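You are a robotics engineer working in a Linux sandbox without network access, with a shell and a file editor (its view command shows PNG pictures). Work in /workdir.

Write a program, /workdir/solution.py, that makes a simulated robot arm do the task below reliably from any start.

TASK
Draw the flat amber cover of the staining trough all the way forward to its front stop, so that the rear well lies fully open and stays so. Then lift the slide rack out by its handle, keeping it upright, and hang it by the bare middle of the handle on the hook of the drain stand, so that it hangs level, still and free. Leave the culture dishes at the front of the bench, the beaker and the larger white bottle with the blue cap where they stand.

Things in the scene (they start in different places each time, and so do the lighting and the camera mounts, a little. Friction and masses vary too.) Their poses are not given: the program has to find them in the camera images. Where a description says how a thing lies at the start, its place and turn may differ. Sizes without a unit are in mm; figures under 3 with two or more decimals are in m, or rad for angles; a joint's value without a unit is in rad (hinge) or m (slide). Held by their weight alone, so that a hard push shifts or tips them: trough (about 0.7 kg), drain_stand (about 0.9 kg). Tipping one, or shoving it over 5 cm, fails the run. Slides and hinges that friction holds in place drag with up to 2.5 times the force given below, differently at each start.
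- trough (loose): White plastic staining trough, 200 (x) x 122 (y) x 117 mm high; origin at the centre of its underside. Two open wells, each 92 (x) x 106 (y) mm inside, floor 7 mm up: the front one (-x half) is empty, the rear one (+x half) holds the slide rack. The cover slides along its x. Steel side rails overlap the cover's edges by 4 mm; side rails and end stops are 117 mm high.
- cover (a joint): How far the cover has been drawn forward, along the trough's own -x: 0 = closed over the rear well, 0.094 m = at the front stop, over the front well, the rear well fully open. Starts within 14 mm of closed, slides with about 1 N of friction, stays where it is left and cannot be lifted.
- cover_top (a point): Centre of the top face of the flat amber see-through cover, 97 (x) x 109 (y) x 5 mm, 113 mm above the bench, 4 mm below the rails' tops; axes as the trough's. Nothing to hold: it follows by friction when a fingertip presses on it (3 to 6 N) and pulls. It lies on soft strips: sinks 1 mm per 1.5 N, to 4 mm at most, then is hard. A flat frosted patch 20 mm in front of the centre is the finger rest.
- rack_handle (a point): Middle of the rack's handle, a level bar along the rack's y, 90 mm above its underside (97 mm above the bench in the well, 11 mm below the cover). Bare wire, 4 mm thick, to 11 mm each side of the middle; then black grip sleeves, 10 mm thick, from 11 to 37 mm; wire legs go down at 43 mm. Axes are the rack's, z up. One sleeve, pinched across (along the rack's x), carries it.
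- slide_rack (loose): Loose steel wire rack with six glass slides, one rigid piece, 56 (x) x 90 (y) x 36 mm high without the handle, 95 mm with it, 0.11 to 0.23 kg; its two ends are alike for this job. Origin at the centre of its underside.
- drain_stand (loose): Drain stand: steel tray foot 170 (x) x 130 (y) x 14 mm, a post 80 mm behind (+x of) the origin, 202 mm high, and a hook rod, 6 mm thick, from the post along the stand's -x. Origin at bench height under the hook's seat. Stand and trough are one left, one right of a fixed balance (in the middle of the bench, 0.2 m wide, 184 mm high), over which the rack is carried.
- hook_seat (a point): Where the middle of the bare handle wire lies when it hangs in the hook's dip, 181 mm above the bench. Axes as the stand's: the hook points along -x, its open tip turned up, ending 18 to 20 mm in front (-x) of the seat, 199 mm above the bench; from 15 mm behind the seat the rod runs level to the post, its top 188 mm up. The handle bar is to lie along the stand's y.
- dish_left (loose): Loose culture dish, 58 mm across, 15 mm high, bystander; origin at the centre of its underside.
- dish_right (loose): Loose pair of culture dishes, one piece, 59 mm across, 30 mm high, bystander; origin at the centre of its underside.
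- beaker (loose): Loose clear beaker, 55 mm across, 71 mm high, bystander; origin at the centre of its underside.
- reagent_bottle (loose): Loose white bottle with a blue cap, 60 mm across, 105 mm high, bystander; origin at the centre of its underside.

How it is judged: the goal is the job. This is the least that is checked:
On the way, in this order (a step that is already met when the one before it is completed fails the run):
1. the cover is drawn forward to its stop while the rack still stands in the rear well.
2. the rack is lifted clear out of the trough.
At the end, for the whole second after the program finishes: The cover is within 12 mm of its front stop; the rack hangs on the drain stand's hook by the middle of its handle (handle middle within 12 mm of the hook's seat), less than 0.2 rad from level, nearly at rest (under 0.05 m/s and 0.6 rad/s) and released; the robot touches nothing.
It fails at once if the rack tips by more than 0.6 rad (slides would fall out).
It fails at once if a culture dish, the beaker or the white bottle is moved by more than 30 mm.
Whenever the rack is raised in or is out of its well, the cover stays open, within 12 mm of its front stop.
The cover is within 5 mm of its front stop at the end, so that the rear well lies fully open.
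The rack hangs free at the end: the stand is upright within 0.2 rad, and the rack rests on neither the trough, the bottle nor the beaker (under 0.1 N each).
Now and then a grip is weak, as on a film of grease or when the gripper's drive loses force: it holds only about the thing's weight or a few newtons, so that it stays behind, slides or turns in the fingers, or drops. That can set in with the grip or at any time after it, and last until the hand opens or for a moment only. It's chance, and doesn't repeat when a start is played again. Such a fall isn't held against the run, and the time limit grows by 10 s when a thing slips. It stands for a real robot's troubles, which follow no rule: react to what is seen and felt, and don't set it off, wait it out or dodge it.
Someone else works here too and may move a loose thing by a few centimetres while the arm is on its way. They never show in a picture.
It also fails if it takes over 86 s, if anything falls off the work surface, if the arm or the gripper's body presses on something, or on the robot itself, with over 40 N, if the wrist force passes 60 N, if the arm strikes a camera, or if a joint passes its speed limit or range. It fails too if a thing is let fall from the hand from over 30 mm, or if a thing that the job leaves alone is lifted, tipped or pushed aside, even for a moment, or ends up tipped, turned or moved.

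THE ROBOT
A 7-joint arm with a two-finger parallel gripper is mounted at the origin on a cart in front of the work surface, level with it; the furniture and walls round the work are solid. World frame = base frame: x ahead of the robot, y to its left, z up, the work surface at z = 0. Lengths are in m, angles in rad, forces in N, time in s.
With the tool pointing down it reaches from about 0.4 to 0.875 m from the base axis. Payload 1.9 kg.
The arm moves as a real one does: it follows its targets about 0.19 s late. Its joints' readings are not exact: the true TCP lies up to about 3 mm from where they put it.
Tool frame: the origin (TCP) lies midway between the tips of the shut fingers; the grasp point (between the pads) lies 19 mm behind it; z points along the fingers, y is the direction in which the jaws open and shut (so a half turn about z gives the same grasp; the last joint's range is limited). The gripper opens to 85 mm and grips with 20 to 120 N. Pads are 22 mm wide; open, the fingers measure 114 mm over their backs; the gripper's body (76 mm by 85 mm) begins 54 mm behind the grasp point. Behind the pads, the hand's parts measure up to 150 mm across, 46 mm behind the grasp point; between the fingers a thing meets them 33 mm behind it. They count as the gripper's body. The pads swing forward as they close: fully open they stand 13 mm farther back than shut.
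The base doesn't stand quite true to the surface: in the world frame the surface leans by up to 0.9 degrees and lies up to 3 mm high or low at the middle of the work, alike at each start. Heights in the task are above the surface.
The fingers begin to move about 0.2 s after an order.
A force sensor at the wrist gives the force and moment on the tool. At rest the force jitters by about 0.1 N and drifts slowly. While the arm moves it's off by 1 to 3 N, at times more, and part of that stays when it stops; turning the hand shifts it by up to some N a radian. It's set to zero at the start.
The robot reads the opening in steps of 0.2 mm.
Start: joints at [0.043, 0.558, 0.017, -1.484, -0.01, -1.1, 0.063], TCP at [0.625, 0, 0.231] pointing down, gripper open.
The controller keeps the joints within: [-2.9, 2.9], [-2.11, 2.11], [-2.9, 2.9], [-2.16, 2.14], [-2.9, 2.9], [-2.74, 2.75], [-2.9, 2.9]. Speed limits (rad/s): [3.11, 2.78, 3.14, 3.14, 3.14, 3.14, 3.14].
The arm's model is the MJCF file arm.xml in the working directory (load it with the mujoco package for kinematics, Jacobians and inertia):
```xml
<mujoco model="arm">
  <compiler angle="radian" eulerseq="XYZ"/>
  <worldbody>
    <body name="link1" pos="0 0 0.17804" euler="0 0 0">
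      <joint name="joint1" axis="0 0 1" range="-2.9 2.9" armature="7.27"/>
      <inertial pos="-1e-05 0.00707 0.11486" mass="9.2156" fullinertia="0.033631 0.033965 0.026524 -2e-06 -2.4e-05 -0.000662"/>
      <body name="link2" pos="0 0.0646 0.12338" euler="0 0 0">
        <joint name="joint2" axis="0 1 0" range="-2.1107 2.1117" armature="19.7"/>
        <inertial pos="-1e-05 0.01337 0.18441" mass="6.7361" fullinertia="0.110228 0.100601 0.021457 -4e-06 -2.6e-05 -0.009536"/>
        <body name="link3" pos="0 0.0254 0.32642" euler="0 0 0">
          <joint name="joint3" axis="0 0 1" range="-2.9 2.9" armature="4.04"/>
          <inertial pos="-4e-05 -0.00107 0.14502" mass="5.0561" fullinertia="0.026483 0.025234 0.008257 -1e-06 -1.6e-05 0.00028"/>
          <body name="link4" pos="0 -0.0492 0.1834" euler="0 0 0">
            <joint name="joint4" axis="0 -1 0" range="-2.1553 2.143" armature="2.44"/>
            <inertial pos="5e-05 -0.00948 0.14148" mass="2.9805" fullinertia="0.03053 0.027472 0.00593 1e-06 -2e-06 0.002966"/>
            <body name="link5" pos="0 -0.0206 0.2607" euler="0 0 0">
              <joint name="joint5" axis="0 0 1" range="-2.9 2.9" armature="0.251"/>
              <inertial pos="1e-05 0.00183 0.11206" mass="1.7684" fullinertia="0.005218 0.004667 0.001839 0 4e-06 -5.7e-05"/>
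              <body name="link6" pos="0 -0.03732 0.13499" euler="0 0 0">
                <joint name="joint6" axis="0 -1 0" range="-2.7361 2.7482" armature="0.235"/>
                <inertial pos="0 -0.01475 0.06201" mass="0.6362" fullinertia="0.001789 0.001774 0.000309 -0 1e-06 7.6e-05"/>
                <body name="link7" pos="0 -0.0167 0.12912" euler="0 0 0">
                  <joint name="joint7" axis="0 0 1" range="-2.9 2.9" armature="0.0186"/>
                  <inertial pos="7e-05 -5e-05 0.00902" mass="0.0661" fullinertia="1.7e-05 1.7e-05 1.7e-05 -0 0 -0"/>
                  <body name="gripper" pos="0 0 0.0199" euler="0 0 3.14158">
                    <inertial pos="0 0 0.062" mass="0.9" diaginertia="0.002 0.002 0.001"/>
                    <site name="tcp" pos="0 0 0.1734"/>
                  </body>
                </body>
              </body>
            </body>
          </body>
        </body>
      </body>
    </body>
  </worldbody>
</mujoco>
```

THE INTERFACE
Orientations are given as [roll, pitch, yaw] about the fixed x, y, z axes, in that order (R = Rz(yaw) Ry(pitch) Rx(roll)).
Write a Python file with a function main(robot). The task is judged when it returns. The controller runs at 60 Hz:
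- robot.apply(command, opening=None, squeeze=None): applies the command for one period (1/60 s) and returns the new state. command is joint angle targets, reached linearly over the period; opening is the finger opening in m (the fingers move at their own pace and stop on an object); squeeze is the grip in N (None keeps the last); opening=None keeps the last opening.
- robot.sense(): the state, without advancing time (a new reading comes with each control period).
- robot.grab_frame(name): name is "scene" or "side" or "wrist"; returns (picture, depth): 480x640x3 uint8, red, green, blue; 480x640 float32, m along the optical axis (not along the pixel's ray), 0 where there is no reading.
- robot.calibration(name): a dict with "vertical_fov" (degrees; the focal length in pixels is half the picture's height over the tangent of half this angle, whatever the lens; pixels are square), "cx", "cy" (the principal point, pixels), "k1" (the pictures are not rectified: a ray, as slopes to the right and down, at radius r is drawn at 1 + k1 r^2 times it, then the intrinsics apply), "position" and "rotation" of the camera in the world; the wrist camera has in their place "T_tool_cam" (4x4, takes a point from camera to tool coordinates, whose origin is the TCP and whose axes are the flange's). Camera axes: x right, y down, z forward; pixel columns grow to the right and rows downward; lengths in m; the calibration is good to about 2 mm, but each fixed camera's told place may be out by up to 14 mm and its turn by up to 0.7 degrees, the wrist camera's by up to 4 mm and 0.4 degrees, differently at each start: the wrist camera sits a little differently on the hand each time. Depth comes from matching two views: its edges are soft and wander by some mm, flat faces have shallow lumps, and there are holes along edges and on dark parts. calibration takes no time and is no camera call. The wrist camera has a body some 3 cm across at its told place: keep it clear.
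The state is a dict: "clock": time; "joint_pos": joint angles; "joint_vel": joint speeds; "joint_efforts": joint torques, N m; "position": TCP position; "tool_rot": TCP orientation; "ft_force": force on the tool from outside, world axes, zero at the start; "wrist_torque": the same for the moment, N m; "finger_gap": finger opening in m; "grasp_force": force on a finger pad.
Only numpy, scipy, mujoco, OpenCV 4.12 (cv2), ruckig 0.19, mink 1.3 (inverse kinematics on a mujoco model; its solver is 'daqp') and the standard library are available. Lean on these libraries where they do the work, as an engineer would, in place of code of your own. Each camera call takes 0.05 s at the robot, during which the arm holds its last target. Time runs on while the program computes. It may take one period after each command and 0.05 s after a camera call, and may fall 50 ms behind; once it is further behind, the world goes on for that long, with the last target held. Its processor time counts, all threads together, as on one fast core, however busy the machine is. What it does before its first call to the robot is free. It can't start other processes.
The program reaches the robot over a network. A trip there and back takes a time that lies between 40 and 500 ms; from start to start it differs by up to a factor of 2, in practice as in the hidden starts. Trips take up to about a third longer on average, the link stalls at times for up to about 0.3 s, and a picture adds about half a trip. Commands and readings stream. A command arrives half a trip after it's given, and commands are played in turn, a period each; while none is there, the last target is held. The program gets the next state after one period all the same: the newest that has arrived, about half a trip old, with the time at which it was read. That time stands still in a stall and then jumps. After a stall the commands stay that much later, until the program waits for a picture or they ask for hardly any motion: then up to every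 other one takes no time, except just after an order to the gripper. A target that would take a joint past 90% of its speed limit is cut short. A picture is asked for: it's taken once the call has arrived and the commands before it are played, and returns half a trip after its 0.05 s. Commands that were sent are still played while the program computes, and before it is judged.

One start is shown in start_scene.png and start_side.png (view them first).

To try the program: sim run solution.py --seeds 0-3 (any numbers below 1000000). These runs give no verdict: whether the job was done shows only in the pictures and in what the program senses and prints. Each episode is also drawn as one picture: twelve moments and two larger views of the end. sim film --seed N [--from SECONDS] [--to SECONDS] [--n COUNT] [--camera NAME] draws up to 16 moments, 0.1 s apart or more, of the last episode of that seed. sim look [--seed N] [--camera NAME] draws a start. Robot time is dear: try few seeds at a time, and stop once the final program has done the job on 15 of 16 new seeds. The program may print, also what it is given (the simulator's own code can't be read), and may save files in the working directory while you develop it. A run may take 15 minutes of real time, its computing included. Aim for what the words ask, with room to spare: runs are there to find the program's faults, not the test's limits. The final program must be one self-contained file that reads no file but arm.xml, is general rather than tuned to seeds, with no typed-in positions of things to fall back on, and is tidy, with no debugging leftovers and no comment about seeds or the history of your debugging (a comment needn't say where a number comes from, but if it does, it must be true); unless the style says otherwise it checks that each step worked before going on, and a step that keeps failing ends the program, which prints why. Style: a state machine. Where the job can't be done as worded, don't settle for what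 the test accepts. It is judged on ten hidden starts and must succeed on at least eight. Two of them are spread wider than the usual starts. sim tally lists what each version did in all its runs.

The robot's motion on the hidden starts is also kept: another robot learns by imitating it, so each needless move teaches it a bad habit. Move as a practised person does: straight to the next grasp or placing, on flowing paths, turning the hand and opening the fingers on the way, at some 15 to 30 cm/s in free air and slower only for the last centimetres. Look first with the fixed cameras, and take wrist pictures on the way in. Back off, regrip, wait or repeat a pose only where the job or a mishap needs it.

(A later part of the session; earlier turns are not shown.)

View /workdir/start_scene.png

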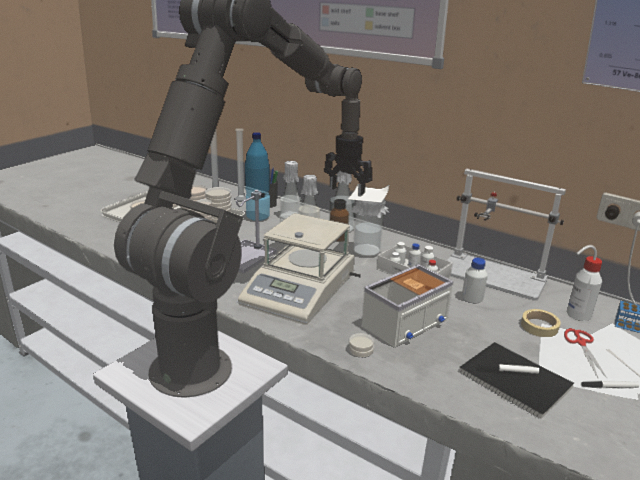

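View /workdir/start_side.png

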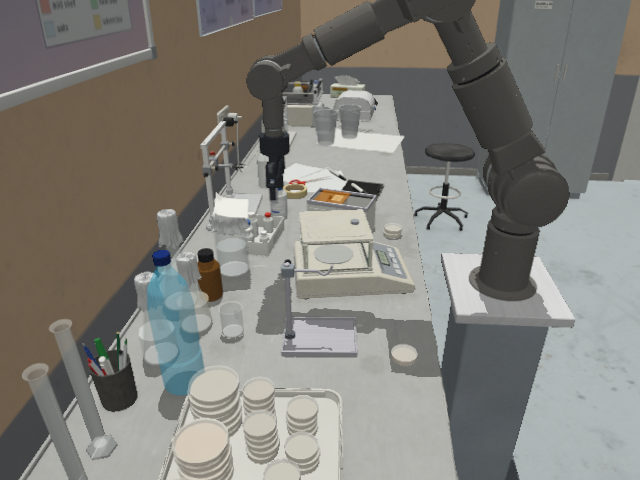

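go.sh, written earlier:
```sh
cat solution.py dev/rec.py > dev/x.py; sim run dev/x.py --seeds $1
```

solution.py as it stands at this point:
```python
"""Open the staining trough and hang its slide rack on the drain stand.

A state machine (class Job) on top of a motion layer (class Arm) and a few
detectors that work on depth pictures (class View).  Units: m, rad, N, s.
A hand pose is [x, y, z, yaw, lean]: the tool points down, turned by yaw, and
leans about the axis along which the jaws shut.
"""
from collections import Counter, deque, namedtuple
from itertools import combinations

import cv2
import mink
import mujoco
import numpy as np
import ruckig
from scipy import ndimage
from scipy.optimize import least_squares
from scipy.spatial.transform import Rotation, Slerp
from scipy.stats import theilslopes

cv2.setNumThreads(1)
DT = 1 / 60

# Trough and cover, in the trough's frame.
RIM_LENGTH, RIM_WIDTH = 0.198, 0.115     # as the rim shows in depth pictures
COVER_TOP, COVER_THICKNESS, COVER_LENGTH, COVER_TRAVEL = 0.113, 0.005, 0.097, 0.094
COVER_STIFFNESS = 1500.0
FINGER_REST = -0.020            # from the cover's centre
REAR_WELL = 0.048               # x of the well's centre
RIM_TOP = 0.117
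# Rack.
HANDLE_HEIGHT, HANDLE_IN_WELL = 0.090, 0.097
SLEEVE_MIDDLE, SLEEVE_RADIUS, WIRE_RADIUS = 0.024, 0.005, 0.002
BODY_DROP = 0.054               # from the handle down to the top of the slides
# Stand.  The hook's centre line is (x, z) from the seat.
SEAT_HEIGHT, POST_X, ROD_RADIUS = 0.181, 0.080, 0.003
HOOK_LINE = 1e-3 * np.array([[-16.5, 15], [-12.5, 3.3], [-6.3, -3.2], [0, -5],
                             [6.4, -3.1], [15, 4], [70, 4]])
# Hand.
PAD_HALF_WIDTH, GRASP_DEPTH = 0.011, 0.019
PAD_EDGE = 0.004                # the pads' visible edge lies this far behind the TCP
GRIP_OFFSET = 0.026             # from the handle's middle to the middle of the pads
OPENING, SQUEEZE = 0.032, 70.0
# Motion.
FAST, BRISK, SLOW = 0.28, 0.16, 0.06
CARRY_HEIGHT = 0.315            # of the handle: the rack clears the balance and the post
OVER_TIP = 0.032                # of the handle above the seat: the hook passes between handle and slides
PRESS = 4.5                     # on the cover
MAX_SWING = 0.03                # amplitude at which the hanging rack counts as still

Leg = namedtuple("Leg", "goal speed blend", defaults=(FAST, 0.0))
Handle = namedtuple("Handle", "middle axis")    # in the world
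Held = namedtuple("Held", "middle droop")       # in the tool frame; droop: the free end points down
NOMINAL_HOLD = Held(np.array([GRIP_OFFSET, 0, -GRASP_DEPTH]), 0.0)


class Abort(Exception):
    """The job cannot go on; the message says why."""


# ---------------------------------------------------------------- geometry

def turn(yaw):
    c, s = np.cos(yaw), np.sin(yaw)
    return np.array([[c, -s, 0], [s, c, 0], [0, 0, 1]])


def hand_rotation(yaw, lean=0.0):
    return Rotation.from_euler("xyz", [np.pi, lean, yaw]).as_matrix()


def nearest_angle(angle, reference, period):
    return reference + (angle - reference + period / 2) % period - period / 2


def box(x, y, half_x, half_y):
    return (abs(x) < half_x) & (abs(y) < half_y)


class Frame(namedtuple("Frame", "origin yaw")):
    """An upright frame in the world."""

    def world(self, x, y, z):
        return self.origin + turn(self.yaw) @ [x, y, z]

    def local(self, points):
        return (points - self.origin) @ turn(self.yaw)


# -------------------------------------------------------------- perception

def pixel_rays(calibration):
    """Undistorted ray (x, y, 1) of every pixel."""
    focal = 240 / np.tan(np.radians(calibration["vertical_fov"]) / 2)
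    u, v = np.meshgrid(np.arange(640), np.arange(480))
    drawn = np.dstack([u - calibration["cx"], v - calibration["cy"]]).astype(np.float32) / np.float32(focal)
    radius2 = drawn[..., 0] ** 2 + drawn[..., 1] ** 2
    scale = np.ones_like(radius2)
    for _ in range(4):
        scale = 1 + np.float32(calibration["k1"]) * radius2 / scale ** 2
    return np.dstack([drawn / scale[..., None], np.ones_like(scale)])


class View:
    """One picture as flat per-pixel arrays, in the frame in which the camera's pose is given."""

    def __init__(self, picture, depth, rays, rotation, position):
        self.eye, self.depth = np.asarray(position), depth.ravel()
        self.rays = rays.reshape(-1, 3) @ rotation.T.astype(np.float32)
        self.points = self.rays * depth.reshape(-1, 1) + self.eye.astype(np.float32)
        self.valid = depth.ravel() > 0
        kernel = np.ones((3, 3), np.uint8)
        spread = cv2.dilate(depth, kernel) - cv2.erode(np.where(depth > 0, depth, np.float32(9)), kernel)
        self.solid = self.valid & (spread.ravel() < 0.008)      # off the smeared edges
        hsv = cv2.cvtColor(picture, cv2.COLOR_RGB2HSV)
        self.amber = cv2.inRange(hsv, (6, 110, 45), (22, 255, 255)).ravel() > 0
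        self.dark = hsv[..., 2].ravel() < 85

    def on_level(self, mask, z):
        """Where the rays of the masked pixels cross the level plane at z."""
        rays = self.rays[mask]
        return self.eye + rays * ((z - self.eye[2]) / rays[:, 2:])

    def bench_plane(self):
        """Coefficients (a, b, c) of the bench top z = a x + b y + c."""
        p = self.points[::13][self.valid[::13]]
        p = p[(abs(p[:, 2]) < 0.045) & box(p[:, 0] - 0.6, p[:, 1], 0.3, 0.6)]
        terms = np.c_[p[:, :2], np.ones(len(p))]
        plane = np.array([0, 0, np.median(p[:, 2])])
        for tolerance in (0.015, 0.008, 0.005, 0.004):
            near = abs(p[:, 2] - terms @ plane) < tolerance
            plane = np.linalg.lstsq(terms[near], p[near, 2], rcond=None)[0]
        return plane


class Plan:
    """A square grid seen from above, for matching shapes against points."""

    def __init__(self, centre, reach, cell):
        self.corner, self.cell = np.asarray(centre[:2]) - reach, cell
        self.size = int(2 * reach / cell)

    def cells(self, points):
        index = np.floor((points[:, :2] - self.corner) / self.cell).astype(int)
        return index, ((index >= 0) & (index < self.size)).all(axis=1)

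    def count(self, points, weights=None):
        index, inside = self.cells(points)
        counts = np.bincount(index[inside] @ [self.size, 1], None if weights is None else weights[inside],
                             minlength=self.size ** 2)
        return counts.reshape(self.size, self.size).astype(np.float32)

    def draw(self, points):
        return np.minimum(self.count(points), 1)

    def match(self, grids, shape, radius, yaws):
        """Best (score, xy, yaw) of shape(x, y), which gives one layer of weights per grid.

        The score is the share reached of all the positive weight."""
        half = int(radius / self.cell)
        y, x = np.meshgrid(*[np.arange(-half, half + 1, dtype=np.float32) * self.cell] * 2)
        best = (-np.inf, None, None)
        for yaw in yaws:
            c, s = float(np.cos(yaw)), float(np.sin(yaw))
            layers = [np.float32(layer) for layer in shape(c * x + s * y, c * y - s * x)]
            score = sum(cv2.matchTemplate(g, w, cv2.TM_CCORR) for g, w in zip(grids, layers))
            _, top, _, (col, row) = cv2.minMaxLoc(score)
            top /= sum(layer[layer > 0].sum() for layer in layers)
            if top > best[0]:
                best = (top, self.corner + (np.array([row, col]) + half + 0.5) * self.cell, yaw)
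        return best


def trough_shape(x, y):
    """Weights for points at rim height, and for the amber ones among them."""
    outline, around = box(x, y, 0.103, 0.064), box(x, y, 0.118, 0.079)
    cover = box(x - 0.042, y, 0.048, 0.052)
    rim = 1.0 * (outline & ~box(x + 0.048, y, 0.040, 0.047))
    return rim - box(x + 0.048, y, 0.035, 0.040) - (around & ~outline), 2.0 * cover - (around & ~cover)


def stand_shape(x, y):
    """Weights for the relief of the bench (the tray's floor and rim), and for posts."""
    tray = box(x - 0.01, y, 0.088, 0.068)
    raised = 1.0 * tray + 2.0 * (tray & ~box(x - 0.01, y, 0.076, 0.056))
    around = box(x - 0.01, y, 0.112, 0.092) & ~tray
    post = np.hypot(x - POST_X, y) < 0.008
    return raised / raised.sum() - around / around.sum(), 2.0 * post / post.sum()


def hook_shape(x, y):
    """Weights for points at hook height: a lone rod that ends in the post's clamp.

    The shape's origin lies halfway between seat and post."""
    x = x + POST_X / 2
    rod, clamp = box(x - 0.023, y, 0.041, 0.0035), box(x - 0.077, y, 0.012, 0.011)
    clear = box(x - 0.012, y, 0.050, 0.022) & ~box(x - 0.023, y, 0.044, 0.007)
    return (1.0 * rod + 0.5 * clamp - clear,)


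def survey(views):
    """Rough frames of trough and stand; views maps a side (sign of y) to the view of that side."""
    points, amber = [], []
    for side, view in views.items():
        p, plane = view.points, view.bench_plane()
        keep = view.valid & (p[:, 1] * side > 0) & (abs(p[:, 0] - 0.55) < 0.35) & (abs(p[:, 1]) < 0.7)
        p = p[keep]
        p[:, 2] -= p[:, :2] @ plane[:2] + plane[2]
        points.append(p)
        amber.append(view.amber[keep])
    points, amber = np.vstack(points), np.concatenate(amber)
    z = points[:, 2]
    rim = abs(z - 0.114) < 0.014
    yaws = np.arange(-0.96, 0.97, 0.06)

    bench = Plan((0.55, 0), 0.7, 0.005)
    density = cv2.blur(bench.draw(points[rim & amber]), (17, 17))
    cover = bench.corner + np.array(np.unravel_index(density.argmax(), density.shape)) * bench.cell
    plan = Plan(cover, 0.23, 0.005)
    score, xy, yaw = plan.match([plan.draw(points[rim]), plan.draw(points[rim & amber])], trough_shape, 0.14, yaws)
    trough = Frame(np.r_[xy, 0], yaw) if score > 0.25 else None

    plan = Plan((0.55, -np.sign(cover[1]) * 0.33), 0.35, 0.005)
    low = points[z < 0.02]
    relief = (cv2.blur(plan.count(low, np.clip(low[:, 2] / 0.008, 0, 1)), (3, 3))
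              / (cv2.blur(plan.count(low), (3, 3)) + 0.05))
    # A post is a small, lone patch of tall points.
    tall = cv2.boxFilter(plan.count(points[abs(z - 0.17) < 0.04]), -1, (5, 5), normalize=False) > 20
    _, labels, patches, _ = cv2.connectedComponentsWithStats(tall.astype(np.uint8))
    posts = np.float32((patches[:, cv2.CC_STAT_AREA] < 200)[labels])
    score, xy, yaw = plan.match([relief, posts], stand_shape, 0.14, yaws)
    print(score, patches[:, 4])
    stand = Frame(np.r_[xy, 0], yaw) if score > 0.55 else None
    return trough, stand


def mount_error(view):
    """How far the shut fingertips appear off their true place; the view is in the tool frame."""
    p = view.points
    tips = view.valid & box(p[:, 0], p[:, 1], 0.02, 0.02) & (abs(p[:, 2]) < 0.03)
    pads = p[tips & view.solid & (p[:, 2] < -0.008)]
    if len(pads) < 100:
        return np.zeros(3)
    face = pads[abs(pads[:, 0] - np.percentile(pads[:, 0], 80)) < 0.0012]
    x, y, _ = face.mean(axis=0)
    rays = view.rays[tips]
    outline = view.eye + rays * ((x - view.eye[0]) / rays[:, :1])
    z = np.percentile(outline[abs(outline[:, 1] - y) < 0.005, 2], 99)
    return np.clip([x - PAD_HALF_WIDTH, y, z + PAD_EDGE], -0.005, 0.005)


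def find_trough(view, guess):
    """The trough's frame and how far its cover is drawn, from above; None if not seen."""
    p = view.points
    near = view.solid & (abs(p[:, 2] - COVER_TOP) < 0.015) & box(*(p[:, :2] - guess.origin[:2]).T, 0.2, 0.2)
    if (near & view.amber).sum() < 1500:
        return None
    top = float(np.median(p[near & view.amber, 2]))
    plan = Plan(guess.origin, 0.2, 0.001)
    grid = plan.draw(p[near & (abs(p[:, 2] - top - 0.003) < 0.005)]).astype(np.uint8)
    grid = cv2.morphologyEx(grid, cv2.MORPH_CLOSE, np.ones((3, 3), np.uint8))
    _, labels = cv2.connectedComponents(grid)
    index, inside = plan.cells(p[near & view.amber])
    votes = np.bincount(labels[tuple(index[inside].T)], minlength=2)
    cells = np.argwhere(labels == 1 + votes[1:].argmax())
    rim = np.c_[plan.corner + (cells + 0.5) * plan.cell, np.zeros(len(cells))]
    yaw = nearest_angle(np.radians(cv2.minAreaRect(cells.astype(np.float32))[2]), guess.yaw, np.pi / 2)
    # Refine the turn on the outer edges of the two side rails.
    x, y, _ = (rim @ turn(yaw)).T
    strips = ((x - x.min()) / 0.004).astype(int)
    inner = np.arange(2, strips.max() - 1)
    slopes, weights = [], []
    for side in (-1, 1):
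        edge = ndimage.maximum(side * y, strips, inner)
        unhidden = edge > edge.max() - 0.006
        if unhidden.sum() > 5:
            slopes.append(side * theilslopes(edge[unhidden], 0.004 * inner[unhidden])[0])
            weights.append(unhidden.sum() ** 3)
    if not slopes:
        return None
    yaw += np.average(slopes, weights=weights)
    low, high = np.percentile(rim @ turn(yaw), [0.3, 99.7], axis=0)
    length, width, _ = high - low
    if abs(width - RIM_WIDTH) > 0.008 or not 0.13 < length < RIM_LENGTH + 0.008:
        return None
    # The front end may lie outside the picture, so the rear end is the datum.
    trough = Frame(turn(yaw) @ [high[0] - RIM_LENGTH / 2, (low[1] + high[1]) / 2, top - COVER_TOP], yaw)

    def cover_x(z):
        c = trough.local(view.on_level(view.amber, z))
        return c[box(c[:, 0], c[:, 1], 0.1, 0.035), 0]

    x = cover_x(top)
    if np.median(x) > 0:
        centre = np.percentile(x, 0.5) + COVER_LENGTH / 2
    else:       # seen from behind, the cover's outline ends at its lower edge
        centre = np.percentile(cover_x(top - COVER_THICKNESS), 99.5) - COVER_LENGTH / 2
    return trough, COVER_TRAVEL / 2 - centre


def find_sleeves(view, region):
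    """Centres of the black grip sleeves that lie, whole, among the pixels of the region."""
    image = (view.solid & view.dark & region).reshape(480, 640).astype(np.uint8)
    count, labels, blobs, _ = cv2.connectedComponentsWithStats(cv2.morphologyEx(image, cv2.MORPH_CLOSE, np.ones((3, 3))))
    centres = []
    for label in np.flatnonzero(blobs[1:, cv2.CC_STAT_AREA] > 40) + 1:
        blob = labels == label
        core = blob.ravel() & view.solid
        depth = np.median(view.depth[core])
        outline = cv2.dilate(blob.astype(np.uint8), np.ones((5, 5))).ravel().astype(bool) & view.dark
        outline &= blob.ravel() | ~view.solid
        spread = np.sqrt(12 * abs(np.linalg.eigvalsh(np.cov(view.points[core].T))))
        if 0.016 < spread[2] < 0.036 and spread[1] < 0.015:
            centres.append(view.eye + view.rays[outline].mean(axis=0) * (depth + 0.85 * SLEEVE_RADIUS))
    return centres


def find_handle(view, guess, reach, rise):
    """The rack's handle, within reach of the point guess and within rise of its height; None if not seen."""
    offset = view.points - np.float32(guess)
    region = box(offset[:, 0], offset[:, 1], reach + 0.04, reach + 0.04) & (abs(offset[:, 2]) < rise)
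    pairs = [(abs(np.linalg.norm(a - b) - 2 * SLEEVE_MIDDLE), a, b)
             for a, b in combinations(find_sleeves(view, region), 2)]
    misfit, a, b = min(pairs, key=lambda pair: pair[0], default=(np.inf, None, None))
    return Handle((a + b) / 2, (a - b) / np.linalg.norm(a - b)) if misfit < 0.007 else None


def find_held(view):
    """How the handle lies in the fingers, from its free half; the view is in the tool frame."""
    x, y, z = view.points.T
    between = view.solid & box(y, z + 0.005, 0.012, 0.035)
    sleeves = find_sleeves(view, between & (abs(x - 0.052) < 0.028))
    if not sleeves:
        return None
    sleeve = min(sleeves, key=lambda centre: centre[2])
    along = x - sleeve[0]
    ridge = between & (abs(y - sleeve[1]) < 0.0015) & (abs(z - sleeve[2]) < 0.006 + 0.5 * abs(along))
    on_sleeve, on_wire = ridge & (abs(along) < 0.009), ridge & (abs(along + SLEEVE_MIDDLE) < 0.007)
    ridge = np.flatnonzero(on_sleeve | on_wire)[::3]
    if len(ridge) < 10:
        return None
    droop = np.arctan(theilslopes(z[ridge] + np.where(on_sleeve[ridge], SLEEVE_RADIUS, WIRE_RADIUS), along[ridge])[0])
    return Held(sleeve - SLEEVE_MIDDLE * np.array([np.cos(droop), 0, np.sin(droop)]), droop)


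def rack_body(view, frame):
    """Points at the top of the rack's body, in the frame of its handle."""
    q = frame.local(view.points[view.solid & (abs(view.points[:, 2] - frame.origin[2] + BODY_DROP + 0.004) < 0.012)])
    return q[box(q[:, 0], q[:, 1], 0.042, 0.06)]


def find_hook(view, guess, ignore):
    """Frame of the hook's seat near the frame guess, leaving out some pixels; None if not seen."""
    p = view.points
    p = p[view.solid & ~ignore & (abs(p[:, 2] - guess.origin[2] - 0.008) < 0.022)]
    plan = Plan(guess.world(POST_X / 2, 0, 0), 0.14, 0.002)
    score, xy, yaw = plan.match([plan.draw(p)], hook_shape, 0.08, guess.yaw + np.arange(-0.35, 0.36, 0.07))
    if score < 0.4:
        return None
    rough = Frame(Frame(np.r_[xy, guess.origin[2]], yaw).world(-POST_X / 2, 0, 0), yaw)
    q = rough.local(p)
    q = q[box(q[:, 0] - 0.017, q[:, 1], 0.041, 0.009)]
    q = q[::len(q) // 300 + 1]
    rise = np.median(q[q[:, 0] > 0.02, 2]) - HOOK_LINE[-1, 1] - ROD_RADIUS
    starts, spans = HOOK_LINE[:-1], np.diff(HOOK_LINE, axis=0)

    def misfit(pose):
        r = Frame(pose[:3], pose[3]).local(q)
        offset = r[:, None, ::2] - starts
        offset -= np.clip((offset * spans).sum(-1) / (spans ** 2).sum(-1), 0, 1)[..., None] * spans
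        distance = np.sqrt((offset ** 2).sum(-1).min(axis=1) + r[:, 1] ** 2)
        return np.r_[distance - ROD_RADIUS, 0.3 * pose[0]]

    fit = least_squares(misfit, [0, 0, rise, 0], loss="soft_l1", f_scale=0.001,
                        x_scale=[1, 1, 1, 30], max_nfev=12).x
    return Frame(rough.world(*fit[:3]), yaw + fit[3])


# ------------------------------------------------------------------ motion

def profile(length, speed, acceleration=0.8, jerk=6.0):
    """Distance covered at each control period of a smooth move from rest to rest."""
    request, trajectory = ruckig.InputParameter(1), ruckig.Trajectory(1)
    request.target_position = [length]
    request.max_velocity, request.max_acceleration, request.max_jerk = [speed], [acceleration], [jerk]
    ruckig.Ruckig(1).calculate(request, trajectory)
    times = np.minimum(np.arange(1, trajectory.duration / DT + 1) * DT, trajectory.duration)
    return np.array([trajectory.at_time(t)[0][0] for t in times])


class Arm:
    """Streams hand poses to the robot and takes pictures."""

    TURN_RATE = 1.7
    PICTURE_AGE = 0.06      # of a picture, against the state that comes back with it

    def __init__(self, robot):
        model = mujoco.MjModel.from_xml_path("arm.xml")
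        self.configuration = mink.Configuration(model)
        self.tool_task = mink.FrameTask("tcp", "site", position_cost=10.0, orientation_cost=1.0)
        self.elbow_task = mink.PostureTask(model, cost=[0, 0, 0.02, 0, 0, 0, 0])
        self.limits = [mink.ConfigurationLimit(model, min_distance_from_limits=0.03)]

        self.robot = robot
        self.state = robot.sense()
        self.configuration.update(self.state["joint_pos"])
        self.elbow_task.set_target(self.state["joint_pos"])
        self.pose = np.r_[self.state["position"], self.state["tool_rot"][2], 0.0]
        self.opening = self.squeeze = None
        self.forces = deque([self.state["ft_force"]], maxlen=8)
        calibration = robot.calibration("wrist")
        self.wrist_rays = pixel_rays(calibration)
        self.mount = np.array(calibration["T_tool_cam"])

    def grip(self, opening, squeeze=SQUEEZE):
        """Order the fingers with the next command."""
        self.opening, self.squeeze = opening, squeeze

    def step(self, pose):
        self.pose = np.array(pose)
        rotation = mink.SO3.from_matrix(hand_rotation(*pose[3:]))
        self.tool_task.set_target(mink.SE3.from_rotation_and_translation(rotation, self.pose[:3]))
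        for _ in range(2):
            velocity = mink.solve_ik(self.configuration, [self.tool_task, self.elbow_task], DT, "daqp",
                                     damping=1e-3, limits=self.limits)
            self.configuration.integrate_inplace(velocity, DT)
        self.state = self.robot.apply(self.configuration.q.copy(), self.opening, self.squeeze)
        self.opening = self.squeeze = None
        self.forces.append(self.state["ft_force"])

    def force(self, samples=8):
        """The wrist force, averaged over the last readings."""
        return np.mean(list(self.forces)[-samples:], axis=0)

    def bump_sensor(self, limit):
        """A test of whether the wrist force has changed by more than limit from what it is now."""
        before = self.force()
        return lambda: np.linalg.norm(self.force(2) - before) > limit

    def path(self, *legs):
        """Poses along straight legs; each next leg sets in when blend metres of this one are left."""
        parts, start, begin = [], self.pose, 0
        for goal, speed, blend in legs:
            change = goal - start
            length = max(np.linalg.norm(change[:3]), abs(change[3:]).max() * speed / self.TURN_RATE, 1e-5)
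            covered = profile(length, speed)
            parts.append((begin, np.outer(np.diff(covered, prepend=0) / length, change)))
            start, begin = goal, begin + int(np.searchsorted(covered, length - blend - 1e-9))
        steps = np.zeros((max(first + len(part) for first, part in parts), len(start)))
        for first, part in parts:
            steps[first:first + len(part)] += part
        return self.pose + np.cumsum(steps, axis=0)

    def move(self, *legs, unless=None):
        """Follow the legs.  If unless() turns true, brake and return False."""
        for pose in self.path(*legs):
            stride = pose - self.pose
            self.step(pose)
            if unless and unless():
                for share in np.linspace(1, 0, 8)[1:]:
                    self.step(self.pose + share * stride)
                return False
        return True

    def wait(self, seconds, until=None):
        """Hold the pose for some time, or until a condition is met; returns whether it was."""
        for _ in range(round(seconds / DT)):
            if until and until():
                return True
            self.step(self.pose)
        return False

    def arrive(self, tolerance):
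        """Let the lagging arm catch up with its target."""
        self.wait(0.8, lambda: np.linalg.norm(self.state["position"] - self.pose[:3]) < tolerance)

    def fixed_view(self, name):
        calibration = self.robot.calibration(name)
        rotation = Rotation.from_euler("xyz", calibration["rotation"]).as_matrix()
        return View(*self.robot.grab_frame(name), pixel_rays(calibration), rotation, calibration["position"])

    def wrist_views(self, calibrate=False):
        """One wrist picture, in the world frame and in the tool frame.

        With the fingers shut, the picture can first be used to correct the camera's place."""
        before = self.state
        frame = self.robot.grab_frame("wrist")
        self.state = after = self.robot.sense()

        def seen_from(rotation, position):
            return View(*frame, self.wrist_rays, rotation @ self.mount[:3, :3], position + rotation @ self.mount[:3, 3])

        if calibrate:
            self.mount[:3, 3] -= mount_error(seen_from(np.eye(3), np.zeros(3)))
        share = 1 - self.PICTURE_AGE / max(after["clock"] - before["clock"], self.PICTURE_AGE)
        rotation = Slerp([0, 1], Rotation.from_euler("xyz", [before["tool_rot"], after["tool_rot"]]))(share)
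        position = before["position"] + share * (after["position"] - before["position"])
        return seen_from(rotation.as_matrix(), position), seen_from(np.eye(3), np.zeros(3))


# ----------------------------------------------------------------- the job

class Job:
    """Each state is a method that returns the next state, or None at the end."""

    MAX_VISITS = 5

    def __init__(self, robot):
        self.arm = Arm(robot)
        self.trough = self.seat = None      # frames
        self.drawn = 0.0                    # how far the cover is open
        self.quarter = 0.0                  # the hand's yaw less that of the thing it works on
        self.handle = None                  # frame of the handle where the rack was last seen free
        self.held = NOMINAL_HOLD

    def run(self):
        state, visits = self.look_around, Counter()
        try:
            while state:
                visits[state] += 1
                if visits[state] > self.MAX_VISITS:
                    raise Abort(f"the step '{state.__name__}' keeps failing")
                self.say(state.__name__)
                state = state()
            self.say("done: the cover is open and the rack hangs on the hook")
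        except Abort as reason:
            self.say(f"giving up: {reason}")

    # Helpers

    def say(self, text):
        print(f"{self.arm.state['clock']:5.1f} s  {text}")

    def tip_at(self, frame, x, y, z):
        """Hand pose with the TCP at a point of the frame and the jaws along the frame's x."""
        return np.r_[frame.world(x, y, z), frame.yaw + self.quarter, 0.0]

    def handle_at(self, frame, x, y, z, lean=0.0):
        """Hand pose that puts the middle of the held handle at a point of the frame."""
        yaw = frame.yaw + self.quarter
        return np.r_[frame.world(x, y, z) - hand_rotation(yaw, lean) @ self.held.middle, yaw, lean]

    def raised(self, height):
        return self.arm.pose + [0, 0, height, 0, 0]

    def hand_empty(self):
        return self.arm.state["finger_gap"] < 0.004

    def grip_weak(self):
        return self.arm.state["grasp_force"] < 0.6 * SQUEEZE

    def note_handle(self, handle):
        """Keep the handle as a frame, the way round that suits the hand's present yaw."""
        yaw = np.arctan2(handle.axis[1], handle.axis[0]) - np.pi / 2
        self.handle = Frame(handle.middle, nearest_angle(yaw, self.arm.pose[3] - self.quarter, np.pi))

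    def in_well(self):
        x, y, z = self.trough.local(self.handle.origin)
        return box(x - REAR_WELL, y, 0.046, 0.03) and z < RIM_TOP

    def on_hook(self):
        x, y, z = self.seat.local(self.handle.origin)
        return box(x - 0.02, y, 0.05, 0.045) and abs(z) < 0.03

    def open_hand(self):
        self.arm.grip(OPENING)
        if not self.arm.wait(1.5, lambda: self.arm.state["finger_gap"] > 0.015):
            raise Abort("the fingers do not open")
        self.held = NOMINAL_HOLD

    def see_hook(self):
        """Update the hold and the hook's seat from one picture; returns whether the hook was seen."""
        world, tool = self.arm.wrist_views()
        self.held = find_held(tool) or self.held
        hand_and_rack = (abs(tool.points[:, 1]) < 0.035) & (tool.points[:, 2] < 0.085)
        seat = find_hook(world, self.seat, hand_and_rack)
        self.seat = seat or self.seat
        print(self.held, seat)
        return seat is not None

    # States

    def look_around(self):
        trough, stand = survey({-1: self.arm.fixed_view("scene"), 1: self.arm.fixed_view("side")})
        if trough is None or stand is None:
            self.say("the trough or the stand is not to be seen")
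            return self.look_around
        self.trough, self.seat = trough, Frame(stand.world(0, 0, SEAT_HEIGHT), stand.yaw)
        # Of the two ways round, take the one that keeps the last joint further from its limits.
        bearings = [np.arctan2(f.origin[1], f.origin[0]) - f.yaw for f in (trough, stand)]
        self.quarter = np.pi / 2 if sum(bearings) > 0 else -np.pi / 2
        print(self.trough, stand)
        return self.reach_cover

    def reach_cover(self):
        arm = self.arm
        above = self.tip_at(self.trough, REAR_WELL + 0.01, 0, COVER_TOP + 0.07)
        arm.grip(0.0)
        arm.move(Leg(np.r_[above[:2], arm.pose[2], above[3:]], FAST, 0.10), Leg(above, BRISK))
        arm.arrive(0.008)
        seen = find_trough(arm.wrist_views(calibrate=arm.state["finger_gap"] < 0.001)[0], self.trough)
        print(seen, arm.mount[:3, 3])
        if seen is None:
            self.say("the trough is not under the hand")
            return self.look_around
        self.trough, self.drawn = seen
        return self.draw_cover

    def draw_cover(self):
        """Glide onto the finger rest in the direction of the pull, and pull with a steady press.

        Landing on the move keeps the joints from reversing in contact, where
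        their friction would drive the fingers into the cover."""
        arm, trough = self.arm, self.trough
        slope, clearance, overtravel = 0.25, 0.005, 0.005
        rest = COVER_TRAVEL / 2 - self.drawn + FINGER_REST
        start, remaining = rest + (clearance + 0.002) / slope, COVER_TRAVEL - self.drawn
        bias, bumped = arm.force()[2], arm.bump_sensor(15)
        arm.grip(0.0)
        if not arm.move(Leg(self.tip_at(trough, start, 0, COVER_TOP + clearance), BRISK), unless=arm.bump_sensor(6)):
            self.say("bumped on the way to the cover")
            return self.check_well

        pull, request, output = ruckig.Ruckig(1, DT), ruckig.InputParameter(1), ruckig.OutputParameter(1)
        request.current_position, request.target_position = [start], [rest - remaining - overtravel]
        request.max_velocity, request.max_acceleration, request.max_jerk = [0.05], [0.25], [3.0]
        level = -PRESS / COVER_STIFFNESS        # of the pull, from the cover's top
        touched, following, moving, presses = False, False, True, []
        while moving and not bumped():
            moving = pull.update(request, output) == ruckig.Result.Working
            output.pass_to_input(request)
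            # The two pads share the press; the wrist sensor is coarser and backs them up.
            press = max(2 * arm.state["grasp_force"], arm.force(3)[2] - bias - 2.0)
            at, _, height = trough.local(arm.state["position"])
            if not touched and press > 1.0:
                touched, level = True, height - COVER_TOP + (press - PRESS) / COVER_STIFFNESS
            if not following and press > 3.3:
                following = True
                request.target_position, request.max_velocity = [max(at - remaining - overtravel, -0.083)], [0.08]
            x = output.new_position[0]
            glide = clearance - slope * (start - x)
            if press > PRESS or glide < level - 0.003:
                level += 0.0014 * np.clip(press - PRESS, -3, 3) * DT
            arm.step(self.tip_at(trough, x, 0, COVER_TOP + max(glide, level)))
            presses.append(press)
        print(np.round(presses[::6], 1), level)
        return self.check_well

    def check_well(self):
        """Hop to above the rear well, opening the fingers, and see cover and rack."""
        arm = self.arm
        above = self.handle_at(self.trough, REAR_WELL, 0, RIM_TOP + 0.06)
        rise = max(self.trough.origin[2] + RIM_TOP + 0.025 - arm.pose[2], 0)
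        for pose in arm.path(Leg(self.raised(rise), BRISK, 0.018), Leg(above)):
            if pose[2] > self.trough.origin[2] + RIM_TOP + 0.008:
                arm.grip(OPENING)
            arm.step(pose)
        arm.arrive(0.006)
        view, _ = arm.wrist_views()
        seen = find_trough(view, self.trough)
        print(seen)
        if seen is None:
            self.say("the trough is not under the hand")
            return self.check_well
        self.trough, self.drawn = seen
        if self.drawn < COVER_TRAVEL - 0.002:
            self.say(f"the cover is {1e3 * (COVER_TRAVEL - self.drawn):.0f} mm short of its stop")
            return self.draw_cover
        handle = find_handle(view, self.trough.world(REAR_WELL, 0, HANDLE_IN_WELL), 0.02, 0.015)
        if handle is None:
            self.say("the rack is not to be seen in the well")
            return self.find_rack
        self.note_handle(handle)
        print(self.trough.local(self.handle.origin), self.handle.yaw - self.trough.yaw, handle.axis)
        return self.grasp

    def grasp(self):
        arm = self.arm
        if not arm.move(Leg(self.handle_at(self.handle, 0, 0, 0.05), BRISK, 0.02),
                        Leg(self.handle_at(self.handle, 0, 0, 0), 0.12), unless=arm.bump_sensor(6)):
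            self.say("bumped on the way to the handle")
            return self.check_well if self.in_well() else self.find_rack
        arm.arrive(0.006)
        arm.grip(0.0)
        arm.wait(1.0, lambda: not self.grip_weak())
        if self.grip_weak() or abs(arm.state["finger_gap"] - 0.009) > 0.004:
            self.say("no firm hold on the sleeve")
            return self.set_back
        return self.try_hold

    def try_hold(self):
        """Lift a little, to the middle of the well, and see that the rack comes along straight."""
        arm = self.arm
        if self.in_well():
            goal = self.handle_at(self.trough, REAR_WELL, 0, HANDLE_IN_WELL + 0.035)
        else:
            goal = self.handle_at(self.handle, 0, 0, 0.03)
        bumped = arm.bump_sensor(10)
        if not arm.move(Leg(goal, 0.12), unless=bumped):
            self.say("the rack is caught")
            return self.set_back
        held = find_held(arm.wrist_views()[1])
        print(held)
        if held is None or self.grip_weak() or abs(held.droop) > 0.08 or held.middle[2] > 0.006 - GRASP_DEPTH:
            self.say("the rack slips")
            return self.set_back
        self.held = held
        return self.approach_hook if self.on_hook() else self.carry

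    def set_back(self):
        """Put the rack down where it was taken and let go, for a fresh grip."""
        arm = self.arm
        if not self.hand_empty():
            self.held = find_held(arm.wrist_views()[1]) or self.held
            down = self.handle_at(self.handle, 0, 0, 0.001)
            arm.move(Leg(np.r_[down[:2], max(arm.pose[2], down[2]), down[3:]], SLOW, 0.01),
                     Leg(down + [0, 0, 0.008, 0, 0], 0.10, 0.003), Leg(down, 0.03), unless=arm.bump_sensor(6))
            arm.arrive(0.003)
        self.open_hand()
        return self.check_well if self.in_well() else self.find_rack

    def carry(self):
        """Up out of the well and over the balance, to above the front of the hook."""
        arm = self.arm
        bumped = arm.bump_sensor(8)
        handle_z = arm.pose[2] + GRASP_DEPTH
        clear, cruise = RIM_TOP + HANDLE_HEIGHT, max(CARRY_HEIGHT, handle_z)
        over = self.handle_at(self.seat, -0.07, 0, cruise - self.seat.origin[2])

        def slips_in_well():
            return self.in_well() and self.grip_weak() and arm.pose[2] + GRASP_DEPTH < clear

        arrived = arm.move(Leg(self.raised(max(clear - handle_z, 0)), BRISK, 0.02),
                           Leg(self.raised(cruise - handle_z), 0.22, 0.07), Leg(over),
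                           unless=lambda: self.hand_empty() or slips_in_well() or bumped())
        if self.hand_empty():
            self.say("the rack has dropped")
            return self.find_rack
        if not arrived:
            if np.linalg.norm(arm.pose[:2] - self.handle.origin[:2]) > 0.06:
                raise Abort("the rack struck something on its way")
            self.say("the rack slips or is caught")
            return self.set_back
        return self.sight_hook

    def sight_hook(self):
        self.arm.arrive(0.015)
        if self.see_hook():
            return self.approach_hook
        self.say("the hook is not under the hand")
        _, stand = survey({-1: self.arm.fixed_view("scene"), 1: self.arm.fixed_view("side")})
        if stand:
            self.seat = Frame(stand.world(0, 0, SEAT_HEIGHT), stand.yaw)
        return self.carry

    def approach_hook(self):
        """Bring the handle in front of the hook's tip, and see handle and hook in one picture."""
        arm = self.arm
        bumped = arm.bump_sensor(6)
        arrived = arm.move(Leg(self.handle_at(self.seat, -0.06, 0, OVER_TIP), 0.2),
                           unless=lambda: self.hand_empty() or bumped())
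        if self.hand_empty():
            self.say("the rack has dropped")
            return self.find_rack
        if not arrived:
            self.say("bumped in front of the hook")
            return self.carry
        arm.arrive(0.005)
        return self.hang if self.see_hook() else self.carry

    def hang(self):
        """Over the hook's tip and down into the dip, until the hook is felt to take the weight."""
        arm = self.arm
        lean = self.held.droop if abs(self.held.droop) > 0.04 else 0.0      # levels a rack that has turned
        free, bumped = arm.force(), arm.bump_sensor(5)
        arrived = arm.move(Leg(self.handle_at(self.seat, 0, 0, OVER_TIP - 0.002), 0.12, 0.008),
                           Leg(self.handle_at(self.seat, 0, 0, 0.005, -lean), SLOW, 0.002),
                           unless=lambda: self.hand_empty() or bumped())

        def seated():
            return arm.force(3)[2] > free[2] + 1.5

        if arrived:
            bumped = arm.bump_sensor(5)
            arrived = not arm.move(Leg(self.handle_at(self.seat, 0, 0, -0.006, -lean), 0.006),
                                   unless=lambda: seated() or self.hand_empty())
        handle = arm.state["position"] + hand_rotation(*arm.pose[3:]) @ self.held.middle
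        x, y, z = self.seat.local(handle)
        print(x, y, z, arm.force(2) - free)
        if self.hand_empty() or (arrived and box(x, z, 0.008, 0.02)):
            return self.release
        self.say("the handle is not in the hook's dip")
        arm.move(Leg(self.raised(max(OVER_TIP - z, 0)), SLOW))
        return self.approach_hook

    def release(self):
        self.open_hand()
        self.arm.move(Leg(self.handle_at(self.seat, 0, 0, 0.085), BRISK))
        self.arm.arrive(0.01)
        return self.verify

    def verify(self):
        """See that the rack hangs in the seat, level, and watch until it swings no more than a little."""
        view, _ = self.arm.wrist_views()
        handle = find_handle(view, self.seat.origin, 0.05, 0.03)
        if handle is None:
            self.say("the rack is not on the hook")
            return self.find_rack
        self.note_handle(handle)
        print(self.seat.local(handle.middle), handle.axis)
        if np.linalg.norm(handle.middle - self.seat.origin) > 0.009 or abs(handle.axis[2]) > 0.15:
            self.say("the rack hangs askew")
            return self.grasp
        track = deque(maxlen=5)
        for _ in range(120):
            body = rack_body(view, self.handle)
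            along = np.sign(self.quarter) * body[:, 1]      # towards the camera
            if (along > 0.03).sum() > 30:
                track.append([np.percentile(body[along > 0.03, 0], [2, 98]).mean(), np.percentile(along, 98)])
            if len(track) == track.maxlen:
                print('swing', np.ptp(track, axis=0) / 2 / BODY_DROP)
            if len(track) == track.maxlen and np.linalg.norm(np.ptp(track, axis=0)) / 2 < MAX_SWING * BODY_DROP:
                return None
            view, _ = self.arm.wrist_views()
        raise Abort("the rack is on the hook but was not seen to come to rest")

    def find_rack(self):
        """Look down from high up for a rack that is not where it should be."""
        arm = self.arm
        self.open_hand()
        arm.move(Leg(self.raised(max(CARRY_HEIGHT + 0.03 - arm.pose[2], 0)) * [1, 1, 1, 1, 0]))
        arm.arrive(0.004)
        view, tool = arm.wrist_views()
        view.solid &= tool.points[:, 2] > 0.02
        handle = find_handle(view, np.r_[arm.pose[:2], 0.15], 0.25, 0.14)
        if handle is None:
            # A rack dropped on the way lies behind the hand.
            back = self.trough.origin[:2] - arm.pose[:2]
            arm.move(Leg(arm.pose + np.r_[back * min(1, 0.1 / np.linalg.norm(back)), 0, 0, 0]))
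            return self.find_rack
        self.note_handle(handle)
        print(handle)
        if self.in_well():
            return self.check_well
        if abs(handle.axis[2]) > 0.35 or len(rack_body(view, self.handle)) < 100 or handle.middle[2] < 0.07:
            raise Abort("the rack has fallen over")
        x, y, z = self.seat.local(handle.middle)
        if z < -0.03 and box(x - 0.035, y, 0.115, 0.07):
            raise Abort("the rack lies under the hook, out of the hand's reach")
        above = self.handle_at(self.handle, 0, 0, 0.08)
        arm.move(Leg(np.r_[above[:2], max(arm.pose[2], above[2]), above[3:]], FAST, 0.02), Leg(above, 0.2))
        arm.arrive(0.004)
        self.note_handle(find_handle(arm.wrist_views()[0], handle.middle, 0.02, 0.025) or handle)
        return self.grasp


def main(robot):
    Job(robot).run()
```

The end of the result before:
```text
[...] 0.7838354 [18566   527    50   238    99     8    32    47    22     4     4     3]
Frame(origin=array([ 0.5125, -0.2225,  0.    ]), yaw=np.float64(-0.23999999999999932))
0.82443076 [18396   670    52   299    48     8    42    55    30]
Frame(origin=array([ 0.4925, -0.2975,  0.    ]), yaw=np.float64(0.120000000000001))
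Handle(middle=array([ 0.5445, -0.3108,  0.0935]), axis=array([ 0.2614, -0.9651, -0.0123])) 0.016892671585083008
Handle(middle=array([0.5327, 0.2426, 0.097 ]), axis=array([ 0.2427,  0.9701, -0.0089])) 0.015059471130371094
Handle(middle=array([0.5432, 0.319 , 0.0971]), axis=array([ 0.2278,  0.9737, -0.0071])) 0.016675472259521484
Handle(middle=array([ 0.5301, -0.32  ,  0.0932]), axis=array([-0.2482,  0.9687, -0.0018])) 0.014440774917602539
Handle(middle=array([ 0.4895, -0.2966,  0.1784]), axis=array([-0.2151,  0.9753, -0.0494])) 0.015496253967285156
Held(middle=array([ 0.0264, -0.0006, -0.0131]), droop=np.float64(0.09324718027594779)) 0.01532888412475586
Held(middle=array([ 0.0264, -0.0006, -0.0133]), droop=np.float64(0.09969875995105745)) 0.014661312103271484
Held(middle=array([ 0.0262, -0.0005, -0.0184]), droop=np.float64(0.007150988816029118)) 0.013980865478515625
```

```bash
cd /workdir; python - <<'E'
s=open('solution.py').read()
def R(a,b):
    global s
    assert s.count(a)==1,a
    s=s.replace(a,b)
R("CC_STAT_AREA] < 200","CC_STAT_AREA] < 300")
R("    print(score, patches[:, 4])\n","")
R('''        if self.hand_empty():
            self.say("the rack has dropped")
            return self.find_rack
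        if not arrived:
            if np''','''        if self.hand_empty() and not slips_in_well():
            self.say("the rack has dropped")
            return self.find_rack
        if not arrived:
            if np''')
open('solution.py','w').write(s)
E
sh dev/go.sh 0-3
```

```text
seed 0: ran (22.26 s, 0.43 s of it while the program computed)
  peaks (forces smoothed over 0.04 s; joint_speed as a share of its limit): {'wrist_N': 6.91, 'joint_speed': 0.27}
  printed:
      0.0 s  look_around
    Frame(origin=array([0.4725, 0.2625, 0.    ]), yaw=np.float64(-0.2999999999999994)) Frame(origin=array([ 0.4925, -0.2975,  0.    ]), yaw=np.float64(0.120000000000001))
      0.0 s  reach_cover
    (Frame(origin=array([0.47984088, 0.25645237, 0.00073841]), yaw=np.float64(-0.28820679123269266)), np.float64(0.007163160379633729)) [ 0.07970091  0.02052443 -0.14141375]
      2.1 s  draw_cover
    [0.  0.  0.  0.  0.  0.  0.7 0.6 1.1 2.3 3.5 3.9 4.  4.2 4.5 4.5 4.5 4.6
     4.7 4.7 4.8 4.7 4.5] -0.0031820114171623544
      5.1 s  check_well
    (Frame(origin=array([0.47236747, 0.25811738, 0.00101111]), yaw=np.float64(-0.28018370684046556)), np.float64(0.09541228718334378))
    [0.05534805 0.00189323 0.09654723] 0.03643135769163908 [ 0.24132485  0.97035517 -0.01315877]
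      6.5 s  grasp
      7.9 s  try_hold
    Held(middle=array([ 0.03086009, -0.00058815,  0.00549632]), droop=np.float64(0.16518151291814717))
      8.6 s  the rack slips
      8.6 s  set_back
      8.9 s  check_well
    (Frame(origin=array([0.47240352, 0.25796156, 0.00087589]), yaw=np.float64(-0.2816287569620923)), np.float64(0.09540581421317625))
    [ 0.04847816 -0.00656592  0.09653021] 0.008053751991790203 [ 0.27016555  0.96277674 -0.00845688]
      9.8 s  grasp
     11.2 s  try_hold
    Held(middle=array([ 0.02633221, -0.00044776, -0.01819902]), droop=np.float64(-0.002757867666270451))
     11.9 s  carry
     15.2 s  sight_hook
    Held(middle=array([ 0.02630673, -0.00046609, -0.01805827]), droop=np.float64(0.0031979433066381497)) Frame(origin=array([ 0.48749416, -0.2977147 ,  0.17749396]), yaw=np.float64(0.1437574461084472))
     15.4 s  approach_hook
    Held(middle=array([ 0.02640931, -0.00050387, -0.01827102]), droop=np.float64(0.00207365553976157)) Frame(origin=array([ 0.48825594, -0.29708129,  0.17823961]), yaw=np.float64(0.1433917901485987))
     16.6 s  hang
    -7.906896333259671e-06 -0.0002569969790240192 -0.0005256505124031363 [-0.25472771  0.68936429  4.97395189]
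     19.1 s  release
     20.3 s  verify
    [-3.14625081e-04 -7.33502981e-04 -4.33348653e-05] [-0.14481683  0.98944346 -0.00545287]
    swing [0.00681775 0.00863388]
     20.9 s  done: the cover is open and the rack hangs on the hook
    data/run_223839602.pkl
seed 1: ran (18.71 s, 0.56 s of it while the program computed)
  peaks (forces smoothed over 0.04 s; joint_speed as a share of its limit): {'wrist_N': 5.3, 'joint_speed': 0.22}
  printed:
      0.0 s  look_around
    Frame(origin=array([ 0.5075, -0.3225,  0.    ]), yaw=np.float64(0.30000000000000115)) Frame(origin=array([0.5175, 0.3225, 0.    ]), yaw=np.float64(-0.059999999999999165))
      0.0 s  reach_cover
    (Frame(origin=array([ 0.50534979, -0.32484402, -0.00312223]), yaw=np.float64(0.2729420659399824)), np.float64(0.011465609464320438)) [ 0.07900354  0.0245209  -0.14195537]
      2.4 s  draw_cover
    [0.  0.  0.  0.  0.  0.  0.5 0.3 0.6 1.7 2.9 3.6 3.8 4.  4.3 4.5 4.4 4.4
     4.5 4.5 4.6 4.5 4.2] -0.003835290615846939
      5.4 s  check_well
    (Frame(origin=array([ 0.49705797, -0.32742482, -0.00382476]), yaw=np.float64(0.27806746804382426)), np.float64(0.09521290802961103))
    [0.04283596 0.00253904 0.09721725] -0.010767929834062662 [ 0.26409407 -0.96436436 -0.01599077]
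      6.8 s  grasp
      8.2 s  try_hold
    Held(middle=array([ 0.02657878, -0.00050424, -0.01564933]), droop=np.float64(0.07863694207626369))
      9.0 s  carry
     12.7 s  sight_hook
    Held(middle=array([ 0.02656414, -0.00044606, -0.01557214]), droop=np.float64(0.07425602485990955)) Frame(origin=array([0.51886307, 0.33061709, 0.18311593]), yaw=np.float64(0.015348812789767626))
     12.8 s  approach_hook
    Held(middle=array([ 0.02661962, -0.00044885, -0.01550597]), droop=np.float64(0.0729166508706008)) Frame(origin=array([0.51948902, 0.33333781, 0.18338093]), yaw=np.float64(-0.06488882695806414))
     14.1 s  hang
    0.00014912059906096978 -0.0004749182213800296 0.006253942910385585 [-0.62893398  0.50494457  0.85141489]
     15.5 s  release
     16.7 s  verify
    [ 3.30631409e-05 -1.16011138e-04 -4.92867919e-04] [-0.06614381 -0.99768243 -0.01596153]
    swing [0.00290874 0.00552164]
     17.3 s  done: the cover is open and the rack hangs on the hook
    data/run_223818534.pkl
seed 2: ran (23.31 s, 0.62 s of it while the program computed)
  peaks (forces smoothed over 0.04 s; joint_speed as a share of its limit): {'wrist_N': 36.52, 'joint_speed': 0.21}; upsets: ['drain_stand was moved 19 mm at 14.5 s']
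  printed:
      0.0 s  look_around
    Frame(origin=array([0.5125, 0.3425, 0.    ]), yaw=np.float64(-0.23999999999999932)) Frame(origin=array([ 0.5175, -0.2225,  0.    ]), yaw=np.float64(-0.23999999999999932))
      0.0 s  reach_cover
    (Frame(origin=array([0.4968655 , 0.33165132, 0.00098522]), yaw=np.float64(-0.2451268728595053)), np.float64(-0.0011297738711494448)) [ 0.08027679  0.02128052 -0.14254107]
      2.4 s  draw_cover
    [0.  0.  0.  0.  0.  0.  1.4 1.1 1.5 2.7 3.6 3.9 4.  4.3 4.5 4.5 4.5 4.5
     4.6 4.7 4.8 4.8 4.6 4.5] -0.002933939273894803
      5.5 s  check_well
    (Frame(origin=array([4.88662264e-01, 3.33012859e-01, 2.95152783e-04]), yaw=np.float64(-0.23639531023465798)), np.float64(0.09555368444130305))
    [ 5.12678769e-02 -6.47740692e-05  9.72170354e-02] -0.017436429777727303 [ 0.25111347  0.96795237 -0.00319889]
      6.9 s  grasp
      8.3 s  try_hold
    Held(middle=array([ 0.02546484, -0.0003825 , -0.01844982]), droop=np.float64(0.004934321005700922))
      9.0 s  carry
     12.3 s  sight_hook
    Held(middle=array([ 0.02544934, -0.00038087, -0.01800263]), droop=np.float64(-0.0050655700405910185)) Frame(origin=array([ 0.51578466, -0.239018  ,  0.17894656]), yaw=np.float64(-0.3374056228514117))
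     12.4 s  approach_hook
    Held(middle=array([ 0.02573934, -0.00035691, -0.01815727]), droop=np.float64(-0.0017638762258501489)) Frame(origin=array([ 0.51442036, -0.24132357,  0.17919045]), yaw=np.float64(-0.263614963201782))
     13.6 s  hang
    0.002689279229413323 1.0859443217023144e-05 0.014472537847980776 [-13.78313703   2.53191375  41.74302472]
     14.9 s  the handle is not in the hook's dip
     15.4 s  approach_hook
    Held(middle=array([ 0.02575761, -0.00055404, -0.0191854 ]), droop=np.float64(-0.00419283593603661)) Frame(origin=array([ 0.52214404, -0.24815689,  0.17872412]), yaw=np.float64(-0.26666863567592286))
     16.4 s  hang
    0.00012032069943852331 3.220343165199425e-05 -0.0009943739994921763 [-0.41139901  1.0376805   5.35868983]
     19.0 s  release
     20.2 s  verify
    [ 0.00083529 -0.00017705 -0.00065749] [ 0.25911472  0.96583198 -0.0053045 ]
    swing [0.01798238 0.03395229]
    swing [0.01798238 0.03395229]
    swing [0.01501251 0.03395229]
    swing [0.01501251 0.03430829]
    swing [0.0208702  0.03430829]
    swing [0.0208702  0.03341037]
    swing [0.0251403  0.03341037]
    swing [0.0251403  0.03341037]
    swing [0.0251403  0.02739455]
    swing [0.01544152 0.02739455]
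    swing [0.01544152 0.02128386]
     21.9 s  done: the cover is open and the rack hangs on the hook
    data/run_223850711.pkl
seed 3: ran (18.62 s, 0.4 s of it while the program computed)
  peaks (forces smoothed over 0.04 s; joint_speed as a share of its limit): {'wrist_N': 5.19, 'joint_speed': 0.6}; upsets: ['drain_stand was moved 25 mm at 13.3 s']
  printed:
      0.0 s  look_around
    Frame(origin=array([ 0.4075, -0.2725,  0.    ]), yaw=np.float64(0.06000000000000094)) Frame(origin=array([0.4175, 0.3075, 0.    ]), yaw=np.float64(-0.23999999999999932))
      0.0 s  reach_cover
    (Frame(origin=array([ 0.41283678, -0.28175888, -0.00384035]), yaw=np.float64(0.050889000199619575)), np.float64(0.007425945078378238)) [ 0.07720883  0.0215971  -0.1402603 ]
      2.5 s  draw_cover
    [0.  0.  0.  0.  0.  0.  1.  1.2 1.8 3.  3.9 4.1 4.2 4.5 4.5 4.5 4.4 4.4
     4.4 4.5 4.5 4.3] -0.002701988305393849
      5.4 s  check_well
    (Frame(origin=array([ 0.40350588, -0.28306868, -0.00403156]), yaw=np.float64(0.059919693038993666)), np.float64(0.09527358375826085))
    [ 0.04402017 -0.00141473  0.09649936] -0.0082118072025755 [-0.05168393  0.9986458  -0.00594493]
      6.9 s  grasp
      8.3 s  try_hold
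    Held(middle=array([ 0.02647144, -0.00048349, -0.01859787]), droop=np.float64(0.002818977827739037))
      9.1 s  carry
     12.7 s  sight_hook
    Held(middle=array([ 0.02631269, -0.00038424, -0.01872996]), droop=np.float64(0.004363486739790678)) Frame(origin=array([0.41528794, 0.31004388, 0.18148386]), yaw=np.float64(-0.18579064007029644))
     12.8 s  approach_hook
    Held(middle=array([ 0.02643038, -0.00044948, -0.01848753]), droop=np.float64(-0.0011634804360961418)) Frame(origin=array([0.40264461, 0.33192781, 0.18227115]), yaw=np.float64(-0.2035452057514))
     14.1 s  hang
    0.0014141243635835937 0.0023626096748794296 0.008727917016855019 [-0.51950715  0.34481889  0.13503775]
     15.3 s  release
     16.5 s  verify
    [ 0.00038836  0.00045652 -0.00022131] [ 0.20088742  0.97961155 -0.00233692]
    swing [0.00450098 0.00674951]
     17.2 s  done: the cover is open and the rack hangs on the hook
    data/run_223813148.pkl
seed 0 drawn, picture: /workdir/pics/film_15_0.png
seed 1 drawn, picture: /workdir/pics/film_15_1.png
seed 2 drawn, picture: /workdir/pics/film_15_2.png
seed 3 drawn, picture: /workdir/pics/film_15_3.png
4 run
```

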